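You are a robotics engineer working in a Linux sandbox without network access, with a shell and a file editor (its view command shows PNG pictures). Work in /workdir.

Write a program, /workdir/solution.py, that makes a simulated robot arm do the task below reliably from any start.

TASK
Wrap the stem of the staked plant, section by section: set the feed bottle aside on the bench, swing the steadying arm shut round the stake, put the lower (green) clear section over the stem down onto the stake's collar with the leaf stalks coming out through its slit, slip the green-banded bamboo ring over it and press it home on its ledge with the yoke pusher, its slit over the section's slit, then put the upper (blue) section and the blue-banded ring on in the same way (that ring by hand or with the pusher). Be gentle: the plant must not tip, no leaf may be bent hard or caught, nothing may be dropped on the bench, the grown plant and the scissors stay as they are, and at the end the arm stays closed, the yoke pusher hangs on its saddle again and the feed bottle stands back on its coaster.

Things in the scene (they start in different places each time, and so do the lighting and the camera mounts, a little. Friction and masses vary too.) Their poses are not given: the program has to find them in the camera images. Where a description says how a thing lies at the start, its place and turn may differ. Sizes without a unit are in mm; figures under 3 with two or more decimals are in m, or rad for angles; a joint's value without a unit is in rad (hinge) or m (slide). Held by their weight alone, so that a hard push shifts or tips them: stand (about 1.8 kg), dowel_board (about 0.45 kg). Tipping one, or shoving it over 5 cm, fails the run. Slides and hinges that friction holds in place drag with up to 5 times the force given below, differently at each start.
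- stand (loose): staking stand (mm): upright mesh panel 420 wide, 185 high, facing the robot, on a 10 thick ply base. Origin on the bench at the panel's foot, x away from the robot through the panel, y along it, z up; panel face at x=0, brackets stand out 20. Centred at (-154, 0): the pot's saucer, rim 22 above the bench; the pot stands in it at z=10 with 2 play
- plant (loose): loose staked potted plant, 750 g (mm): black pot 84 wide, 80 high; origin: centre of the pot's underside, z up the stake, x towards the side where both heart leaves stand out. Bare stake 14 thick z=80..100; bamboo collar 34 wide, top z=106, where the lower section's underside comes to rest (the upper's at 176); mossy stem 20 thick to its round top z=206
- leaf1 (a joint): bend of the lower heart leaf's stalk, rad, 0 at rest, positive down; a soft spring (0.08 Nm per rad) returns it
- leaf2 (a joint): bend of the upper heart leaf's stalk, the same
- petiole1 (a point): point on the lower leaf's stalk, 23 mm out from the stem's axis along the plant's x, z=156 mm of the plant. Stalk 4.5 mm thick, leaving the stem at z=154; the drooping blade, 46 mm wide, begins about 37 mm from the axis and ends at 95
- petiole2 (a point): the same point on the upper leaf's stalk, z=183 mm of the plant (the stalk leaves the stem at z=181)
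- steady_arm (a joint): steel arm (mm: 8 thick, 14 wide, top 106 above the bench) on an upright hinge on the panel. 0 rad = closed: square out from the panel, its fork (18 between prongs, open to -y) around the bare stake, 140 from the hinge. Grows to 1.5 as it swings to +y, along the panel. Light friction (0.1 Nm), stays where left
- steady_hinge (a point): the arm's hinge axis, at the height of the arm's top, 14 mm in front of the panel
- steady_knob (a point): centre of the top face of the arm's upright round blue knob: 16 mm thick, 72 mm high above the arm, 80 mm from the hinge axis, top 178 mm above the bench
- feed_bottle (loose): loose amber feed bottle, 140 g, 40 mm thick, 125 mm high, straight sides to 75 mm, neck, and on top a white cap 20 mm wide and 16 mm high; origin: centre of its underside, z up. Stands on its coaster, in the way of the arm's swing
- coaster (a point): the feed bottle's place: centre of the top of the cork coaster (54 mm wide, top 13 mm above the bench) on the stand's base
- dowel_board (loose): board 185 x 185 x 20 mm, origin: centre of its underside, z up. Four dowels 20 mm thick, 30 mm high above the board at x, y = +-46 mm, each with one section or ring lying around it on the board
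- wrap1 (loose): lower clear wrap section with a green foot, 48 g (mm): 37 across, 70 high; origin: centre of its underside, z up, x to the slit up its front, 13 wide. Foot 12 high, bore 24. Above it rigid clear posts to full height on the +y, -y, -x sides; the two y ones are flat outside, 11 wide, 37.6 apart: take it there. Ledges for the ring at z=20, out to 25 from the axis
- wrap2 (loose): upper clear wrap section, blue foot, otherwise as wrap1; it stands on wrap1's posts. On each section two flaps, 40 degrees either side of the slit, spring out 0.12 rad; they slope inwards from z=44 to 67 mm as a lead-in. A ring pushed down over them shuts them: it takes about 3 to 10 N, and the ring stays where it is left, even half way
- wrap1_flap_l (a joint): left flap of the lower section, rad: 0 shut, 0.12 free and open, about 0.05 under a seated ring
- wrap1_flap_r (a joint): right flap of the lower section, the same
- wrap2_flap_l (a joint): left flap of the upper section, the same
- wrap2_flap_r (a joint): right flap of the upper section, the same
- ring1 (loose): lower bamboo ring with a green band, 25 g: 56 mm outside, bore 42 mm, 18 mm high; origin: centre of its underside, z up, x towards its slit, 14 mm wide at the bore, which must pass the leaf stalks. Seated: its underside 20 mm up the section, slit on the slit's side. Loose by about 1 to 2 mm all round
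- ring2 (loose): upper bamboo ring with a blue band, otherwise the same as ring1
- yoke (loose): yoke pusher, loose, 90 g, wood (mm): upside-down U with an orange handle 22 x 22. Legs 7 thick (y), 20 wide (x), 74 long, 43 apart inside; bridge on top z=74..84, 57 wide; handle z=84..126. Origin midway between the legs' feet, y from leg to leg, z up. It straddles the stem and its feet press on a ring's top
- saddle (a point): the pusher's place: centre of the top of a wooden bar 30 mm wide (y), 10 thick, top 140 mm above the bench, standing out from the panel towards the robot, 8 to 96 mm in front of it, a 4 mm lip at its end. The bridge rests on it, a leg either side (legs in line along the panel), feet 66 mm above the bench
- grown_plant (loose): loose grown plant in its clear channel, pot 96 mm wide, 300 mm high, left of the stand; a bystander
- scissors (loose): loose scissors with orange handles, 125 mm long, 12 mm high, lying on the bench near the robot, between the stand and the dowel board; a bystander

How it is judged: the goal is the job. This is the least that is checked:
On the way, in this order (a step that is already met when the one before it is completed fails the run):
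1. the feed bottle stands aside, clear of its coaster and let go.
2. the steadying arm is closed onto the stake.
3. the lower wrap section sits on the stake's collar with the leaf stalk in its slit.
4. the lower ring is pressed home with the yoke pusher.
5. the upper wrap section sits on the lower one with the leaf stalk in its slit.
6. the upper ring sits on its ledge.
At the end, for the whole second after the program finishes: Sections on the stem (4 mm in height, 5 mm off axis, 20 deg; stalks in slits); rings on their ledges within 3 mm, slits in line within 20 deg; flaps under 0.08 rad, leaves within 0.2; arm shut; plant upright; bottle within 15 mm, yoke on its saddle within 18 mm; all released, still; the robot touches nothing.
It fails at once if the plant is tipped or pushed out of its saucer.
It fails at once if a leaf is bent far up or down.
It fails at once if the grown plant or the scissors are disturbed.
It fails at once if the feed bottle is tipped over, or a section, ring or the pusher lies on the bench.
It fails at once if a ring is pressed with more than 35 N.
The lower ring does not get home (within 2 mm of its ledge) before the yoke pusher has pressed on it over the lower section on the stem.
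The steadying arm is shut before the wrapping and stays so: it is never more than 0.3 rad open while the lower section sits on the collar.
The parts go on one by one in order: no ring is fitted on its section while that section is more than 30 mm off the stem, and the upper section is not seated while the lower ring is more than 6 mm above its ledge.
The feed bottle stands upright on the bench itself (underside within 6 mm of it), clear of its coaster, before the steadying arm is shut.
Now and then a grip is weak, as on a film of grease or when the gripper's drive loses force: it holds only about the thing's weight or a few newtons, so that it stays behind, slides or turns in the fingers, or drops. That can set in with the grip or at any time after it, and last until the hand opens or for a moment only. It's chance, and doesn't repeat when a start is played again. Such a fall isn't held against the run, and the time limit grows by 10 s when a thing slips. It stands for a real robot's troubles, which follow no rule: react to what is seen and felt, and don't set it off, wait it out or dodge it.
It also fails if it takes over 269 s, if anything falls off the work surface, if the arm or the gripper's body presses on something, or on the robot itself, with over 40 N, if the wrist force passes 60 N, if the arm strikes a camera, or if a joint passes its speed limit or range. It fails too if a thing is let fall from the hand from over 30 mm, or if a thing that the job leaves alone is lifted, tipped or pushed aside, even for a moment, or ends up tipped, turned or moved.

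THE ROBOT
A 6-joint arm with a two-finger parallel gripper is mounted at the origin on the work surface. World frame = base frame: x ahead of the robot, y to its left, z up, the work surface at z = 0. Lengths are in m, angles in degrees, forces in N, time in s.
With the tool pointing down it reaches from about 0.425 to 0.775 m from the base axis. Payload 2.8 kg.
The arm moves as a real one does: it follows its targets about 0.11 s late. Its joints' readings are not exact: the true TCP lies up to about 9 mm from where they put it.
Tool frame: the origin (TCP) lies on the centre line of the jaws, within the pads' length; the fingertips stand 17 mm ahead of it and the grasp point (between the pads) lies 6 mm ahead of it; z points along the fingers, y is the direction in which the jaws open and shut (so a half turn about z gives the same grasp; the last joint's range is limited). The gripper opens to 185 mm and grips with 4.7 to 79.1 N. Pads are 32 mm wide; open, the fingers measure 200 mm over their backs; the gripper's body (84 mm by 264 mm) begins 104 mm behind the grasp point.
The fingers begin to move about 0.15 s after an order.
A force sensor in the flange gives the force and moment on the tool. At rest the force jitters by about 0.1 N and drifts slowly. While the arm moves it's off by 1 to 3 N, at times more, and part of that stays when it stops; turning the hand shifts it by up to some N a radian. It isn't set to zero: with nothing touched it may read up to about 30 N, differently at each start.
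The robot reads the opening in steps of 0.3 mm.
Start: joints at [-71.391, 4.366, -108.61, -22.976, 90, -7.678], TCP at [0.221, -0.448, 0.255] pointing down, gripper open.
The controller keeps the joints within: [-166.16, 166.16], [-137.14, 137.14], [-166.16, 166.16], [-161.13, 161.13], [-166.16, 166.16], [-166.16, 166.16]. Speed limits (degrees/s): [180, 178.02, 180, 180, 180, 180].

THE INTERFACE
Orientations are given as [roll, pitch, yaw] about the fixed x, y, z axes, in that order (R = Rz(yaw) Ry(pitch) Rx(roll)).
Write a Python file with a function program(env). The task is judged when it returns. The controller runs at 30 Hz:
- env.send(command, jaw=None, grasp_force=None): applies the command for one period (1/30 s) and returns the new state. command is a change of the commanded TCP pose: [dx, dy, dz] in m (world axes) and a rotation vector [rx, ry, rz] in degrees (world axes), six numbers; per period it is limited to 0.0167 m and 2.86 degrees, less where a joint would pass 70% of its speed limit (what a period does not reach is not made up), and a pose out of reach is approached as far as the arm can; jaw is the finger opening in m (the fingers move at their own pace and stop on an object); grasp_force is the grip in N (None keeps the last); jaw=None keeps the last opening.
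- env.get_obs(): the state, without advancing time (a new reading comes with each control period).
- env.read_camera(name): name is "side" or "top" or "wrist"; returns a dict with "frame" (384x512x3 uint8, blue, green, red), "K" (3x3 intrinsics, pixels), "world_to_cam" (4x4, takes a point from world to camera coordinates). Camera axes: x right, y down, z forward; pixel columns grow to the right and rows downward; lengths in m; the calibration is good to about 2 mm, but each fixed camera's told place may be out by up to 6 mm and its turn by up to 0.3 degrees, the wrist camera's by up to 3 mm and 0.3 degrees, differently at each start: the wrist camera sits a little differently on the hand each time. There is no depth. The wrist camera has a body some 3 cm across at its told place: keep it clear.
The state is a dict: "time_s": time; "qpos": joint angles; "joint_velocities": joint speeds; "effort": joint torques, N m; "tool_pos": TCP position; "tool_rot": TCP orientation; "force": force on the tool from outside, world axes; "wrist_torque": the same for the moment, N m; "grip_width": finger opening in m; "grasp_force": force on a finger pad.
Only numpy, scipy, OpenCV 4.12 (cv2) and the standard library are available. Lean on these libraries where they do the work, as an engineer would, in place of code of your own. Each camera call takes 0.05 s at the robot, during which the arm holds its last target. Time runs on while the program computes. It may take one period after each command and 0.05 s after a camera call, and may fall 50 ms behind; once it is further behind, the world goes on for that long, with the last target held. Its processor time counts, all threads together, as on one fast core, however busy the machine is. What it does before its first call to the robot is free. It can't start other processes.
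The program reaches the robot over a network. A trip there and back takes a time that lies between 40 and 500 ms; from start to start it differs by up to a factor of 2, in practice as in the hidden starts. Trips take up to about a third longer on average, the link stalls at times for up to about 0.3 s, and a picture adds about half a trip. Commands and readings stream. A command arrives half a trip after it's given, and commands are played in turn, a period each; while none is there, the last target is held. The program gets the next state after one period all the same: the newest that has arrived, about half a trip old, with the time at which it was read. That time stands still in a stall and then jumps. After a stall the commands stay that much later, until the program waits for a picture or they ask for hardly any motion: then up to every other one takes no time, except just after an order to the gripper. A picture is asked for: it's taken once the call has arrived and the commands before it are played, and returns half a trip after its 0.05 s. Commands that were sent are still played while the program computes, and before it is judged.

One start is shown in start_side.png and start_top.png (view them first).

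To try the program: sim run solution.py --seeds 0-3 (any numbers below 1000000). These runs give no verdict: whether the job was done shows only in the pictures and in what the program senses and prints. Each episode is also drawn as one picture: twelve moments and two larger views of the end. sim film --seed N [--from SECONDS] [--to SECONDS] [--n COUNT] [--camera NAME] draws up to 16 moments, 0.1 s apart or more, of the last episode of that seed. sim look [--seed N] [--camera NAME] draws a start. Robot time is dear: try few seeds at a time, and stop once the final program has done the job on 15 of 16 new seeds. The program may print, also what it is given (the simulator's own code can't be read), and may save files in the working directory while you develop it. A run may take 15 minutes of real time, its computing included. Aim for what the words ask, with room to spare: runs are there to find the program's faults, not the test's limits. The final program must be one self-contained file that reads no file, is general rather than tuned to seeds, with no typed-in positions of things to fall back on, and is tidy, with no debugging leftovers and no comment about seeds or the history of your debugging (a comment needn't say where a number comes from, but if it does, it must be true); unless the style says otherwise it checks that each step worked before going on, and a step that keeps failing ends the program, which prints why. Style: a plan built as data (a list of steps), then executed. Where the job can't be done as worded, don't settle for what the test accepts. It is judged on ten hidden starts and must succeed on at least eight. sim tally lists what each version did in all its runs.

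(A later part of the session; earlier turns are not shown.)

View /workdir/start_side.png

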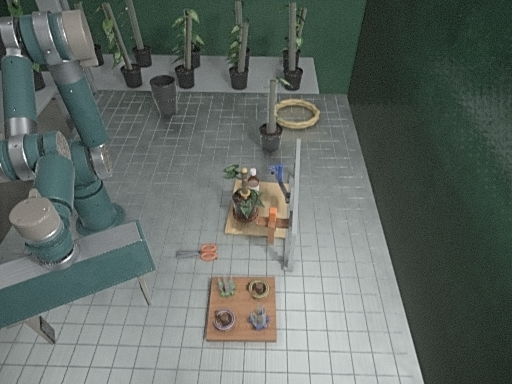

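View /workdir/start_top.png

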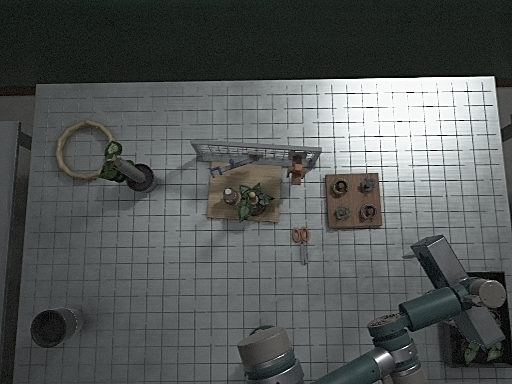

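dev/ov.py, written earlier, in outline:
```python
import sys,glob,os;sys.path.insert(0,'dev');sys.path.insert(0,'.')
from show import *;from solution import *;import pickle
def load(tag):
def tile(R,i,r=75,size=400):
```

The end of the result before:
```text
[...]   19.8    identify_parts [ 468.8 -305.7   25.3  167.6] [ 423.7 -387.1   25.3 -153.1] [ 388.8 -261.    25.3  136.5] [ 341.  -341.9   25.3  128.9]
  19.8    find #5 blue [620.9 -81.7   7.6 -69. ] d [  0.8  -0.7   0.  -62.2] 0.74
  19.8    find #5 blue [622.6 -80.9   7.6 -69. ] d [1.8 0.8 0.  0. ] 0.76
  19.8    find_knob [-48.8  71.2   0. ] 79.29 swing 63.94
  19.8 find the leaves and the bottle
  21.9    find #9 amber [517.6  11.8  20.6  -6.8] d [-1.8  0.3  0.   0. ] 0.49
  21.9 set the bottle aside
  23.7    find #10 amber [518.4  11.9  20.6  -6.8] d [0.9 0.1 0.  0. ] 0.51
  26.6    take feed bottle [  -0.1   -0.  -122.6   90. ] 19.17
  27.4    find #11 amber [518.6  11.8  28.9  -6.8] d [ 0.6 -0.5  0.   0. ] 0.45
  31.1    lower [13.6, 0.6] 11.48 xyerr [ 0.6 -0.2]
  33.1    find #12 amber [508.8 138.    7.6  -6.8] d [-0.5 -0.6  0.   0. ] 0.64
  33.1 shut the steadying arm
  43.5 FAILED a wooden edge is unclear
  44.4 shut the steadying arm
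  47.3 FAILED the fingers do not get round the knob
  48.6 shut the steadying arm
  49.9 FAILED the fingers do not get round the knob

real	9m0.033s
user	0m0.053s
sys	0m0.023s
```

```bash
cd /workdir; python3 dev/ov.py 220627 24 44; cp dev/m.png dev/m2.png; python3 -c "
import sys;sys.path.insert(0,'dev')
from ov import *
R=load('220273');R1=load('220488');R2=load('220627')
grid([R['shots'][i]['frame']*1.3 for i in(6,11,12,13,15)]+[R1['shots'][i]['frame'] for i in(13,27)]+[R2['shots'][i]['frame'] for i in(13,29)],3)
ticks(R,36,42,4);print();ticks(R1,36,42.5,4);print();ticks(R2,96,100,4);print();ticks(R2,144,149,4)"
```

View /workdir/dev/m.png

View /workdir/dev/m2.png

View /workdir/pics/film_9_2.png

```text
36.02 z216.3 e [ 0.3 -1.   1.6] tr [-0.3  0.2 -0.6] F [0. 0. 0.] M [0. 0. 0.] w34.1 g0.0
36.15 z215.7 e [ 0.1 -1.   1.1] tr [-0.3  0.4 -0.9] F [ 0.   0.6 -0.5] M [ 0.  -0.2 -0.3] w34.1 g0.0
36.29 z214.8 e [-0.1 -0.9  1.5] tr [-0.3  0.7 -1.1] F [ 0.5  0.8 -1.5] M [ 0.1 -0.  -0.2] w34.1 g0.0
36.42 z214.4 e [-0.1 -1.   6.5] tr [-0.3  0.9 -1.1] F [-0.1  1.1 -1.2] M [ 0.   0.1 -0.3] w34.1 g0.0
36.55 z211.4 e [ 0.1 -0.5  8.7] tr [-0.3  1.  -1.1] F [ 1.   0.5 -0.6] M [ 0.1 -0.3 -0.2] w34.1 g0.0
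36.68 z206.0 e [-0.2  0.2  8.7] tr [-0.3  1.1 -1.1] F [ 0.3  0.4 -1.4] M [ 0.1  0.1 -0.2] w34.1 g0.0
36.83 z200.3 e [-0.2  0.5  8.4] tr [-0.3  1.  -1.1] F [ 0.8  0.9 -0.4] M [ 0.  -0.1 -0.1] w34.1 g0.0
36.94 z195.7 e [-0.2  0.6  9.1] tr [-0.2  0.9 -1.1] F [ 0.7  1.  -0.9] M [ 0.3  0.1 -0.2] w34.1 g0.0
37.09 z189.9 e [-0.1  0.6  7.4] tr [-0.2  0.7 -1.1] F [ 0.5  0.5 -0.6] M [ 0.1 -0.3 -0.3] w34.1 g0.0
37.23 z184.9 e [-0.   0.6  2.9] tr [-0.2  0.6 -1.1] F [ 0.4 -0.1 -0.7] M [ 0.  -0.1 -0.4] w34.1 g0.0
37.34 z181.6 e [-0.4  0.6 -0.1] tr [-0.1  0.6 -1.1] F [ 0.4  0.4 -1.5] M [-0.1  0.  -0.3] w34.1 g0.0
37.48 z181.7 e [ 0.1  0.6 -0. ] tr [-0.1  0.6 -1.1] F [ 0.5  0.  -0.9] M [-0.1 -0.3 -0.3] w34.1 g0.0
37.62 z181.6 e [ 0.1  0.6 -0.1] tr [-0.1  0.6 -1.1] F [ 0.3 -0.2 -1.1] M [-0.1 -0.1 -0.3] w29.9 g0.0
37.76 z181.5 e [ 0.1  0.6 -0.2] tr [-0.1  0.6 -1.1] F [ 0.4  0.1 -0.8] M [ 0.  -0.1 -0.3] w20.8 g0.0
37.88 z181.5 e [ 0.   0.6 -0.2] tr [-0.1  0.6 -1.1] F [-0.1  0.2 -0.9] M [-0.2 -0.1 -0.2] w20.1 g0.0
38.02 z181.4 e [ 0.4  0.7 -1.2] tr [-0.1  0.6 -1.1] F [ 0.3  0.2 -1. ] M [-0.1 -0.  -0.1] w20.1 g0.0
38.16 z181.4 e [ 1.9  1.2 -1.2] tr [-0.1  0.6 -1.1] F [ 0.6  0.1 -1.1] M [-0.2 -0.1 -0.2] w20.1 g0.0
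38.29 z181.0 e [ 4.   2.3 -1.7] tr [-0.1  0.6 -1.1] F [ 0.5  1.3 -1. ] M [ 0.1 -0.3 -0.2] w20.1 g0.0
38.42 z180.1 e [ 5.2  3.6 -2.5] tr [-0.1  0.6 -1.1] F [ 5.1  0.4 -2.9] M [ -0.1 -11.6  -0.3] w20.1 g2.2
38.56 z180.2 e [ 5.9  4.6 -2.4] tr [-0.1  0.6 -1.1] F [ 3.4  2.6 -5.4] M [ 4.5 -8.6 -0.1] w20.1 g2.1
38.68 z180.2 e [ 7.3  6.  -2.4] tr [-0.1  0.6 -1.1] F [ 4.   3.2 -5.4] M [ 4.9 -8.6 -0.1] w20.1 g2.1
38.81 z180.2 e [ 8.3  7.6 -2.4] tr [-0.1  0.6 -1.1] F [ 1.9  3.4 -5.4] M [ 5.3 -7.6 -0.1] w20.1 g2.0
38.95 z180.2 e [ 8.9  9.3 -2.4] tr [-0.1  0.6 -1.1] F [ 2.   4.6 -5.3] M [ 6.4 -7.6 -0.1] w20.1 g2.2
39.09 z180.4 e [10.5 12.2 -2.2] tr [-0.1  0.6 -1.1] F [ 1.2  5.6 -5.5] M [ 7.2 -7.8 -0.2] w20.1 g2.3
39.21 z180.4 e [11.3 15.  -2.3] tr [-0.1  0.6 -1.1] F [-0.7  4.9 -5. ] M [ 8.  -6.8 -0.1] w20.1 g2.4
39.36 z180.3 e [ 9.4 15.7 -2.3] tr [-0.1  0.6 -1.1] F [-1.7  5.5 -4.9] M [ 8.7 -5.9 -0.2] w20.1 g2.4
39.49 z180.3 e [ 7.8 16.3 -2.3] tr [-0.1  0.6 -1.1] F [-3.2  4.9 -5.5] M [ 8.7 -5.1 -0. ] w20.1 g2.4
39.59 z180.2 e [ 7.1 17.9 -2.4] tr [-0.1  0.6 -1.1] F [-3.7  4.5 -5. ] M [ 8.4 -4.4 -0.1] w20.1 g2.3
39.75 z180.2 e [ 4.6 16.2 -2.4] tr [-0.1  0.6 -1.1] F [-5.3  3.9 -5.3] M [ 8.8 -3.5 -0.2] w20.1 g2.3
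39.87 z180.2 e [ 3.3 15.7 -2.4] tr [-0.1  0.6 -1.1] F [-6.   3.7 -5.1] M [ 9.  -2.9 -0.1] w20.1 g2.3
40.02 z180.2 e [ 1.7 13.4 -2.5] tr [-0.1  0.6 -1.1] F [-6.8  4.4 -5.2] M [10.4 -2.6 -0.3] w20.1 g2.7
40.16 z180.1 e [ 0.6 11.1 -2.5] tr [-0.1  0.6 -1.1] F [-7.8  4.2 -5. ] M [10.8 -2.  -0.4] w20.1 g2.7
40.28 z180.1 e [-0.1  8.8 -2.5] tr [-0.1  0.6 -1.1] F [-8.2  4.3 -4.3] M [10.5 -1.9 -0.3] w20.1 g2.6
40.42 z180.1 e [-0.6  5.9 -2.5] tr [-0.1  0.6 -1.1] F [-9.   3.6 -4.8] M [10.5 -1.8 -0.2] w20.1 g2.6
40.56 z180.1 e [-0.8  3.7 -2.5] tr [-0.1  0.6 -1.1] F [-8.1  3.1 -4.8] M [10.  -2.  -0.4] w20.1 g2.6
40.68 z180.1 e [-1.   2.7 -2.5] tr [-0.1  0.6 -1.1] F [-8.4  2.4 -4.3] M [10.2 -2.1 -0.2] w20.1 g2.6
40.83 z180.1 e [-1.   2.9 -2.5] tr [-0.1  0.6 -1.1] F [-9.   3.5 -5. ] M [10.6 -1.8 -0.2] w20.1 g2.6
40.96 z180.1 e [-0.8  4.7 -2.5] tr [-0.1  0.6 -1.1] F [-8.7  3.3 -4.5] M [10.4 -1.6 -0.3] w20.1 g2.6
41.08 z180.1 e [-0.9  3.7 -2.5] tr [-0.1  0.6 -1.1] F [-8.9  2.8 -4.8] M [10.  -1.8 -0.3] w20.1 g2.5
41.22 z180.1 e [-1.1  2.8 -2.5] tr [-0.1  0.6 -1.1] F [-8.5  2.5 -5.4] M [ 9.9 -1.9 -0.5] w20.1 g2.5
41.34 z180.1 e [-1.1  2.8 -2.5] tr [-0.1  0.6 -1.1] F [-8.5  2.9 -5.4] M [10.3 -2.  -0.3] w20.1 g2.6
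41.48 z180.3 e [-1.   2.2 -2.3] tr [-0.1  0.6 -1.1] F [-10.6  -2.   -1.8] M [-1.7  3.2 -0.1] w26.3 g0.0
41.62 z181.0 e [-0.9  0.9 -1.7] tr [-0.1  0.6 -1.1] F [-10.8  -2.1  -1.8] M [-1.7  3.1  0.2] w33.5 g0.0
41.76 z181.3 e [-0.8  0.5 -1.7] tr [-0.1  0.6 -1.1] F [-11.1  -1.7  -1.5] M [-1.5  3.1  0.2] w34.1 g0.0
41.89 z181.5 e [ -0.8   0.3 -10.8] tr [-0.1  0.6 -1.1] F [-11.2  -1.8  -1.6] M [-1.3  3.1  0.1] w34.1 g0.0

36.00 z195.7 e [-0.2 -0.5  8.7] tr [-0.4  0.8 -0.4] F [0. 0. 0.] M [0. 0. 0.] w34.1 g0.0
36.12 z190.9 e [-0.  -0.4  8. ] tr [-0.4  0.9 -0.4] F [ 0.6 -0.4 -0.1] M [-0.1 -0.   0.1] w34.1 g0.0
36.26 z185.5 e [-0.1 -0.2  3.2] tr [-0.3  1.  -0.4] F [0.6 0.5 0.3] M [-0.1 -0.   0.1] w34.1 g0.0
36.40 z182.4 e [-0.5  0.2  0.4] tr [-0.3  1.  -0.4] F [ 0.7 -0.1 -0.2] M [-0.1 -0.1 -0.1] w34.1 g0.0
36.52 z182.7 e [-0.1  0.5  0.7] tr [-0.3  1.  -0.4] F [ 0.8 -0.2 -0.9] M [ 0.  -0.1  0. ] w34.1 g0.0
36.66 z182.6 e [-0.1  0.6  0.6] tr [-0.3  1.  -0.4] F [ 0.6 -0.5 -0.5] M [-0.  0.  0.] w28.9 g0.0
36.80 z182.6 e [-0.1  0.6  0.5] tr [-0.3  1.  -0.4] F [ 0.4 -0.3 -0.4] M [-0.1  0.1 -0.1] w20.5 g0.0
36.92 z182.5 e [-0.2  0.6  0.4] tr [-0.3  1.  -0.4] F [ 1.  -0.5 -0.5] M [-0.1  0.1  0. ] w20.1 g0.0
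37.07 z182.5 e [ 0.4  0.9 -0.5] tr [-0.3  1.  -0.4] F [ 0.8 -0.  -0.2] M [-0.2 -0.1  0.1] w20.1 g0.0
37.19 z182.5 e [ 2.   1.9 -0.5] tr [-0.3  1.  -0.4] F [ 0.6 -0.2 -0.3] M [-0.   0.1  0. ] w20.1 g0.0
37.33 z181.4 e [ 3.5  3.3 -1.6] tr [-0.3  1.  -0.4] F [ 0.6  0.6 -0.5] M [-0.  -0.2  0.1] w20.1 g0.0
37.47 z181.3 e [ 4.4  5.2 -1.7] tr [-0.3  1.  -0.4] F [ 6.6  1.7 -2.6] M [  3.3 -13.    0. ] w20.1 g2.7
37.60 z181.3 e [ 5.1  7.7 -1.7] tr [-0.3  1.  -0.4] F [ 6.8  3.5 -3.3] M [  5.7 -12.3  -0.1] w20.1 g2.8
37.73 z181.3 e [ 5.9  9.9 -1.7] tr [-0.3  1.  -0.4] F [ 6.5  5.2 -3.5] M [  8.1 -11.    0.3] w20.1 g2.9
37.87 z181.2 e [ 5.9 11.4 -1.8] tr [-0.3  1.  -0.4] F [ 6.1  5.3 -3.7] M [ 10.1 -10.    0.3] w20.1 g3.0
38.00 z181.2 e [ 5.7 13.  -1.8] tr [-0.3  1.  -0.4] F [ 5.6  7.4 -3.4] M [12.9 -7.8  0.4] w20.1 g3.1
38.12 z181.1 e [ 5.3 14.8 -1.9] tr [-0.3  1.  -0.4] F [ 4.4  8.9 -2.7] M [14.4 -6.   0.7] w20.1 g3.2
38.27 z181.1 e [ 4.  15.7 -1.9] tr [-0.3  1.  -0.4] F [ 4.8 10.3 -2.7] M [16.7 -3.   0.8] w20.1 g3.3
38.38 z181.0 e [ 3.2 17.4 -2. ] tr [-0.3  1.  -0.4] F [ 3.  11.1 -1.8] M [18.8  0.4  0.8] w20.1 g3.4
38.53 z181.0 e [ 1.5 16.8 -2. ] tr [-0.3  1.  -0.4] F [ 3.3 11.9 -2.1] M [17.5  0.7  0.9] w20.1 g3.3
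38.66 z180.9 e [ 0.4 16.8 -2.1] tr [-0.3  1.  -0.4] F [ 1.5 12.8 -1.3] M [17.6  2.4  0.8] w20.1 g3.4
38.79 z180.9 e [-0.8 16.  -2.1] tr [-0.3  1.  -0.4] F [ 1.2 12.5 -0.4] M [17.6  4.3  0.8] w20.1 g3.4
38.92 z180.8 e [-1.6 15.2 -2.2] tr [-0.3  1.  -0.4] F [ 0.2 13.3 -1.1] M [17.4  5.9  0.8] w20.1 g3.4
38.92 z180.8 e [-1.8 19.7 -2.2] tr [-0.3  1.  -0.4] F [ 0.2 13.3 -1.1] M [17.4  5.9  0.8] w20.1 g3.4
39.20 z180.8 e [-2.7 14.2 -2.2] tr [-0.3  1.  -0.4] F [-1.2 13.8  0.1] M [16.6  8.8  1. ] w20.1 g3.4
39.33 z180.8 e [-2.9 15.5 -2.2] tr [-0.3  1.  -0.4] F [-2.  15.5  1.1] M [18.  10.6  1. ] w20.1 g3.6
39.46 z180.8 e [-3.  12.8 -2.2] tr [-0.3  1.  -0.4] F [-1.3 15.2  0.6] M [16.8  9.8  1.1] w20.1 g3.5
39.60 z180.8 e [-2.8  9.  -2.2] tr [-0.3  1.  -0.4] F [-1.5 13.8  0.5] M [16.1 10.6  1.2] w20.1 g3.5
39.73 z180.8 e [-2.6  6.5 -2.2] tr [-0.3  1.  -0.4] F [-2.1 15.1  0.6] M [16.  11.4  1.4] w20.1 g3.5
39.85 z180.7 e [-2.4  5.4 -2.2] tr [-0.3  1.  -0.4] F [-2.7 14.3  0.7] M [15.7 11.7  1. ] w20.1 g3.5
39.99 z180.7 e [-2.4  5.1 -2.3] tr [-0.3  1.  -0.4] F [-2.7 14.2  1.5] M [15.8 11.7  1.2] w20.1 g3.5
40.13 z180.7 e [-2.4  5.1 -2.3] tr [-0.3  1.  -0.4] F [-2.4 14.4  1.3] M [15.7 11.6  1.1] w20.1 g3.5
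40.25 z180.7 e [-2.4  5.1 -2.2] tr [-0.3  1.  -0.4] F [-2.3 14.3  1.2] M [15.8 11.6  1.1] w20.1 g3.5
40.38 z180.7 e [-2.4  5.1 -2.2] tr [-0.3  1.  -0.4] F [-2.5 14.3  1.5] M [15.8 11.4  1.2] w20.1 g3.5
40.53 z180.7 e [-2.4  5.1 -2.2] tr [-0.3  1.  -0.4] F [-2.7 14.4  1.3] M [15.8 11.3  1. ] w20.1 g3.5
40.65 z180.8 e [-2.4  5.1 -2.2] tr [-0.3  1.  -0.4] F [-2.8 14.4  1.2] M [15.8 11.4  1. ] w20.1 g3.5
40.77 z180.7 e [-2.4  5.1 -2.2] tr [-0.3  1.  -0.4] F [-2.7 14.2  1.4] M [15.6 11.4  1. ] w20.1 g3.5
40.92 z180.7 e [-2.4  5.1 -2.2] tr [-0.3  1.  -0.4] F [-2.6 14.5  1.6] M [15.7 11.5  1.3] w20.1 g3.5
41.07 z180.7 e [-2.4  5.1 -2.2] tr [-0.3  1.  -0.4] F [-2.4 14.3  1.1] M [15.8 11.3  1.2] w20.1 g3.5
41.19 z180.7 e [-2.4  5.1 -2.3] tr [-0.3  1.  -0.4] F [-2.4 14.6  1. ] M [15.6 11.4  1. ] w20.1 g3.5
41.33 z180.7 e [-2.5  6.2 -2.2] tr [-0.3  1.  -0.4] F [-2.7 14.5  1.3] M [15.8 11.3  1.2] w20.1 g3.5
41.46 z180.7 e [-2.7  7.1 -2.2] tr [-0.3  1.  -0.4] F [-2.5 14.5  2.1] M [16.  11.   0.8] w20.1 g3.5
41.60 z180.7 e [-2.4  5.5 -2.3] tr [-0.3  1.  -0.4] F [-2.1 14.1  1. ] M [15.5 12.1  1.1] w20.1 g3.6
41.71 z180.7 e [-2.4  5.1 -2.2] tr [-0.3  1.  -0.4] F [-2.7 14.4  1.3] M [15.4 12.3  1.2] w20.1 g3.6
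41.85 z180.8 e [-2.3  4.9 -2.2] tr [-0.3  1.  -0.4] F [ 0.5  9.4 -0.5] M [2.6 3.6 0.8] w20.8 g0.6
42.00 z181.4 e [-1.5  2.8 -1.5] tr [-0.3  1.  -0.4] F [2.7 8.6 0.1] M [0.1 0.  0.7] w33.1 g0.0
42.13 z182.3 e [-1.   1.5 -0.7] tr [-0.3  1.  -0.4] F [2.3 7.9 0.1] M [ 0.1 -0.   0.6] w33.8 g0.0
42.27 z182.6 e [-0.8  0.8 -2.1] tr [-0.3  1.  -0.4] F [ 2.   8.2 -0.1] M [0.2 0.2 0.8] w34.1 g0.0
42.40 z183.0 e [ -0.7   0.6 -13.1] tr [-0.3  1.  -0.4] F [ 2.2  7.8 -0.8] M [0.4 0.1 0.6] w34.1 g0.0

96.03 z300.0 e [ 0.  -0.4  3.2] tr [-0.   0.3 -1.3] F [0. 0. 0.] M [0. 0. 0.] w21.8 g35.0
96.15 z298.5 e [ 0.2 -0.4  3.7] tr [-0.1  0.3 -1.3] F [ 0.9  0.2 -0.2] M [-0.1  0.2  0. ] w21.8 g35.0
96.28 z296.4 e [ 0.2 -0.4  3.6] tr [-0.1  0.4 -1.3] F [ 0.5 -0.  -0.4] M [ 0. -0. -0.] w21.8 g35.0
96.42 z294.2 e [ 0.1 -0.4  3.4] tr [-0.1  0.5 -1.3] F [ 0.1 -0.1  0.4] M [-0.1  0.   0.1] w21.8 g35.0
96.55 z292.3 e [ 0.1 -0.4  3.5] tr [-0.2  0.6 -1.3] F [0.1 0.3 0.1] M [-0.1 -0.  -0. ] w21.8 g35.0
96.67 z290.4 e [ 0.1 -0.3  3.6] tr [-0.2  0.7 -1.3] F [ 0.3  0.2 -0.3] M [0.1 0.  0.1] w21.8 g35.0
96.83 z288.2 e [ 0.  -0.3  3.3] tr [-0.2  0.7 -1.3] F [-0.   0.5 -0.1] M [ 0.1 -0.1 -0.1] w21.8 g35.0
96.96 z286.2 e [ 0.  -0.3  3.3] tr [-0.2  0.8 -1.3] F [-0.2  0.4  0. ] M [-0.1  0.   0. ] w21.8 g35.0
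97.09 z284.2 e [ 0.  -0.3  3.3] tr [-0.2  0.9 -1.3] F [-0.5  0.2  0.3] M [-0.  -0.1  0. ] w21.8 g35.0
97.22 z282.2 e [ 0.  -0.3  3.3] tr [-0.2  0.9 -1.3] F [ 0.5 -0.2  0.3] M [-0.1 -0.   0.2] w21.8 g35.0
97.34 z280.4 e [ 0.  -0.2  3.6] tr [-0.2  1.  -1.3] F [ 0.4 -0.2 -0. ] M [-0.1 -0.1  0.1] w21.8 g35.0
97.48 z278.6 e [0.2 0.2 3.8] tr [-0.2  1.  -1.3] F [-0.5  0.1  2.7] M [-0.4  2.1  0.1] w21.8 g35.0
97.62 z276.7 e [0.2 0.5 3.9] tr [-0.3  0.9 -1.3] F [-0.1 -0.1  2.3] M [-1.8  1.  -0. ] w21.8 g35.0
97.76 z274.5 e [0.2 0.5 3.7] tr [-0.3  0.8 -1.3] F [-0.1 -0.6  3. ] M [-2.5 -0.6  0.2] w21.8 g35.0
97.89 z272.5 e [0.1 0.5 3.6] tr [-0.3  0.7 -1.3] F [ 0.2 -1.   2.7] M [-2.9 -1.6  0.1] w21.8 g35.0
98.03 z270.4 e [-0.   0.5  3. ] tr [-0.4  0.6 -1.3] F [0.8 0.  2.9] M [-1.9 -2.5  0.1] w21.8 g35.0
98.14 z268.6 e [-0.1  0.5  2. ] tr [-0.3  0.5 -1.3] F [ 0.9 -0.6  3.4] M [-2.  -3.2 -0.1] w21.8 g35.0
98.29 z266.9 e [-0.2  0.6  1.1] tr [-0.3  0.4 -1.3] F [ 0.9 -0.2  3.7] M [-1.2 -3.1 -0.1] w21.8 g35.0
98.42 z266.2 e [-0.2  0.5  1.2] tr [-0.3  0.2 -1.3] F [ 1.2 -0.2  3.3] M [-1.1 -2.6  0.1] w21.8 g35.0
98.56 z265.4 e [-0.2  0.6  1.1] tr [-0.2  0.1 -1.3] F [ 1.  -0.2  3.7] M [-1.1 -2.6 -0.1] w21.8 g35.0
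98.69 z264.5 e [-0.2  0.6  1.1] tr [-0.2 -0.  -1.3] F [ 0.4 -0.2  3.8] M [-1.1 -2.5  0.2] w21.8 g35.0
98.83 z264.2 e [0.1 0.5 1.5] tr [-0.2 -0.1 -1.3] F [-1.4 -0.5  8.5] M [-2.5  3.9 -0.1] w21.8 g35.0
98.95 z264.1 e [0.5 0.5 2.3] tr [-0.2 -0.2 -1.3] F [-3.8 -0.7 13.7] M [-3.2 11.7 -0.3] w21.8 g35.0
99.08 z264.1 e [0.9 0.5 3.1] tr [-0.4 -0.3 -1.3] F [-4.8 -0.4 17.3] M [-3.8 17.2 -0.4] w21.8 g35.0
99.22 z264.2 e [ 1.3  0.5 -3.9] tr [-0.4 -0.3 -1.3] F [-6.  -0.9 22.1] M [-4.6 22.3 -0.7] w21.8 g35.1
99.35 z264.0 e [  1.2   0.5 -13.9] tr [-0.4 -0.3 -1.3] F [-7.1 -0.9 26.9] M [-4.8 23.7 -0.6] w21.8 g35.1
99.49 z264.3 e [ -1.3   0.6 -27.4] tr [-0.4 -0.3 -1.3] F [ 0.9 -0.3  0.1] M [ 0.3 -1.4  0. ] w21.8 g35.0
99.62 z272.3 e [ -2.6   0.6 -31.8] tr [-0.4 -0.3 -1.3] F [-0.3  0.2 -0.9] M [-0.  -0.1 -0. ] w21.8 g35.0
99.76 z287.4 e [ -1.5   0.6 -23. ] tr [-0.4 -0.3 -1.3] F [-0.3  0.8 -0.3] M [ 0.  -0.2 -0. ] w21.8 g35.0
99.89 z299.8 e [ -1.    0.6 -16.5] tr [-0.4 -0.3 -1.3] F [ 0.   0.3 -0.4] M [0.5 0.  0.1] w21.8 g35.0

144.03 z273.1 e [-0.1 -0.5  1.4] tr [-0.2  0.7 -0.9] F [0. 0. 0.] M [0. 0. 0.] w55.9 g15.0
144.16 z272.4 e [ 0.2 -0.5  2.8] tr [-0.2  0.8 -0.9] F [-0.1  0.3  0.7] M [-0.3 -0.1 -0.1] w55.9 g15.0
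144.30 z270.2 e [ 0.1 -0.5  2.7] tr [-0.2  1.  -0.9] F [-0.3 -0.   0.2] M [-0.2 -0.1 -0.1] w55.9 g15.0
144.43 z267.9 e [-0.1  0.   2.6] tr [-0.2  1.  -0.9] F [-0.2 -0.4  0.7] M [-0.5  0.   0.2] w55.9 g15.0
144.57 z265.8 e [-0.1  0.4  2.6] tr [-0.2  1.  -0.9] F [-0.4 -0.9  0. ] M [-0.2  0.2  0. ] w55.9 g15.0
144.68 z264.0 e [-0.   0.5  2.9] tr [-0.2  0.9 -0.9] F [-0.1 -0.2  1.1] M [-0.3  0.6 -0.1] w55.9 g15.0
144.83 z261.7 e [0.1 0.5 2.8] tr [-0.2  0.8 -0.9] F [-0.4 -0.4  1.9] M [-0.3  0.6 -0.1] w55.9 g15.0
144.97 z259.6 e [0.1 0.5 2.8] tr [-0.2  0.7 -0.9] F [-0.8 -0.1  1.7] M [-0.4  0.6 -0. ] w55.9 g15.0
145.08 z257.8 e [0.  0.5 3.1] tr [-0.2  0.6 -0.9] F [-0.2 -0.4  2.4] M [-0.6  0.8 -0.1] w55.9 g15.0
145.22 z255.5 e [0.  0.5 3. ] tr [-0.2  0.5 -0.9] F [-1.1 -0.4  2.9] M [-0.8  0.9  0.1] w55.9 g15.0
145.36 z253.5 e [0.1 0.5 3.1] tr [-0.2  0.4 -0.9] F [-0.8 -1.   4.6] M [-1.2  1.  -0. ] w55.9 g15.0
145.48 z251.8 e [0.2 0.5 3.5] tr [-0.3  0.3 -0.9] F [-1.1 -0.5  6.3] M [1.5 3.1 0. ] w55.9 g15.0
145.56 z249.9 e [-0.3  0.5  3.8] tr [-0.3  0.1 -0.9] F [-0.6 -1.2  3.3] M [-0.5  0.5 -0. ] w55.9 g15.0
145.77 z247.0 e [-0.4  0.5  3. ] tr [-0.2  0.  -0.9] F [ 0.2 -0.5  3.4] M [-0.9 -0.5 -0. ] w55.9 g15.0
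145.90 z246.8 e [-0.1  0.5  5. ] tr [-0.1 -0.1 -0.9] F [-0.2 -0.6  3.6] M [-0.8  0.6  0. ] w55.9 g15.0
146.03 z245.1 e [-0.1  0.4  5.4] tr [-0.1 -0.2 -0.9] F [-0.1 -0.5  3.1] M [-0.4  0.7 -0. ] w55.9 g15.0
146.17 z242.6 e [-0.1 -0.   5. ] tr [-0.1 -0.2 -0.9] F [-0.1 -0.2  3.2] M [ 0.8 -0.  -0. ] w55.9 g15.0
146.30 z240.5 e [ 0.  -0.4  5. ] tr [-0.1 -0.2 -0.9] F [-0.2  0.2  3.3] M [ 0.9  0.  -0. ] w55.9 g15.0
146.42 z238.7 e [ 0.  -0.6  4.7] tr [-0.1 -0.1 -0.9] F [-0.  -0.   3.1] M [ 1.  -0.2 -0.1] w55.9 g15.0
146.57 z236.3 e [ 0.1 -0.7  3.1] tr [-0.1  0.  -0.9] F [0.  0.6 3.3] M [ 1.  -0.3  0.2] w55.9 g15.0
146.68 z234.4 e [-0.  -0.7  2. ] tr [-0.1  0.2 -0.9] F [0.4 0.3 3.2] M [ 1.  -0.7  0.1] w55.9 g15.0
146.82 z233.5 e [ 0.1 -0.7  1.9] tr [-0.1  0.3 -0.9] F [-0.4  0.3  4. ] M [ 1.  -0.6 -0.1] w55.9 g15.0
146.96 z232.8 e [ 0.1 -0.7  2. ] tr [-0.1  0.5 -0.9] F [-0.4  0.6  4. ] M [ 0.9 -0.4 -0.2] w55.9 g15.0
147.09 z231.9 e [ 0.1 -0.7  1.9] tr [-0.2  0.6 -0.9] F [0.3 0.8 3.9] M [ 1.  -0.5  0.1] w55.9 g15.0
147.22 z231.1 e [ 0.1 -0.7  1.9] tr [-0.2  0.7 -0.9] F [-0.3 -0.   4. ] M [ 1.  -0.7 -0. ] w55.9 g15.0
147.37 z230.3 e [ 0.1 -0.7  1.9] tr [-0.2  0.9 -0.9] F [-0.2  0.4  3.6] M [ 1.1 -0.7 -0.1] w55.9 g15.0
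147.50 z229.5 e [ 0.1 -0.6  1.7] tr [-0.2  1.  -0.9] F [-0.   0.6  4.5] M [ 2.5 -0.7  0. ] w55.9 g15.0
147.62 z229.3 e [ 0.5 -0.6  2. ] tr [-0.3  1.2 -0.9] F [-1.   1.2  8. ] M [ 3.8  1.  -0.1] w55.9 g15.0
147.77 z229.2 e [ 0.9 -0.5  2.5] tr [-0.4  1.3 -0.9] F [-2.3  0.4 10.8] M [ 1.   4.2 -0.2] w55.9 g15.0
147.90 z229.2 e [ 1.2 -0.4  3. ] tr [-0.7  1.4 -0.9] F [-2.6 -0.8 13.6] M [-1.5  6.4 -0.2] w55.9 g15.0
148.02 z229.2 e [ 1.4 -0.4  3.5] tr [-0.9  1.5 -0.9] F [-3.5 -1.1 15.9] M [-2.9  7.8 -0.2] w55.9 g15.0
148.16 z229.1 e [ 1.6 -0.3 -1.5] tr [-1.1  1.5 -0.9] F [-3.5 -1.3 17.7] M [-4.1  9.2 -0.2] w55.9 g15.0
148.30 z229.1 e [ 1.7 -0.3 -1.6] tr [-1.1  1.5 -0.9] F [-4.3 -1.8 20.9] M [-5.2 10.3 -0.3] w55.9 g15.0
148.43 z229.0 e [ 1.3 -0.2 -1.7] tr [-1.1  1.5 -0.9] F [-4.3 -1.  24.1] M [-3.4  8.9 -0.4] w55.9 g15.0
148.56 z229.0 e [-0.   0.  -1.6] tr [-1.1  1.5 -0.9] F [-0.9  0.2 16.3] M [ 0.4  1.5 -0.1] w55.9 g15.0
148.69 z227.8 e [-1.4  0.  -2.9] tr [-1.1  1.5 -0.9] F [-0.4 -0.9 -0.3] M [-0.4 -0.2 -0. ] w65.0 g0.0
148.83 z227.2 e [-2.1  0.3 -3.4] tr [-1.1  1.5 -0.9] F [0.  0.1 0.1] M [-0.5 -0.3 -0.2] w71.5 g0.0
148.97 z227.4 e [-2.3  0.8 -3.2] tr [-1.1  1.5 -0.9] F [-0.2 -0.3 -0.1] M [-0.4 -0.5 -0.1] w71.8 g0.0
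```

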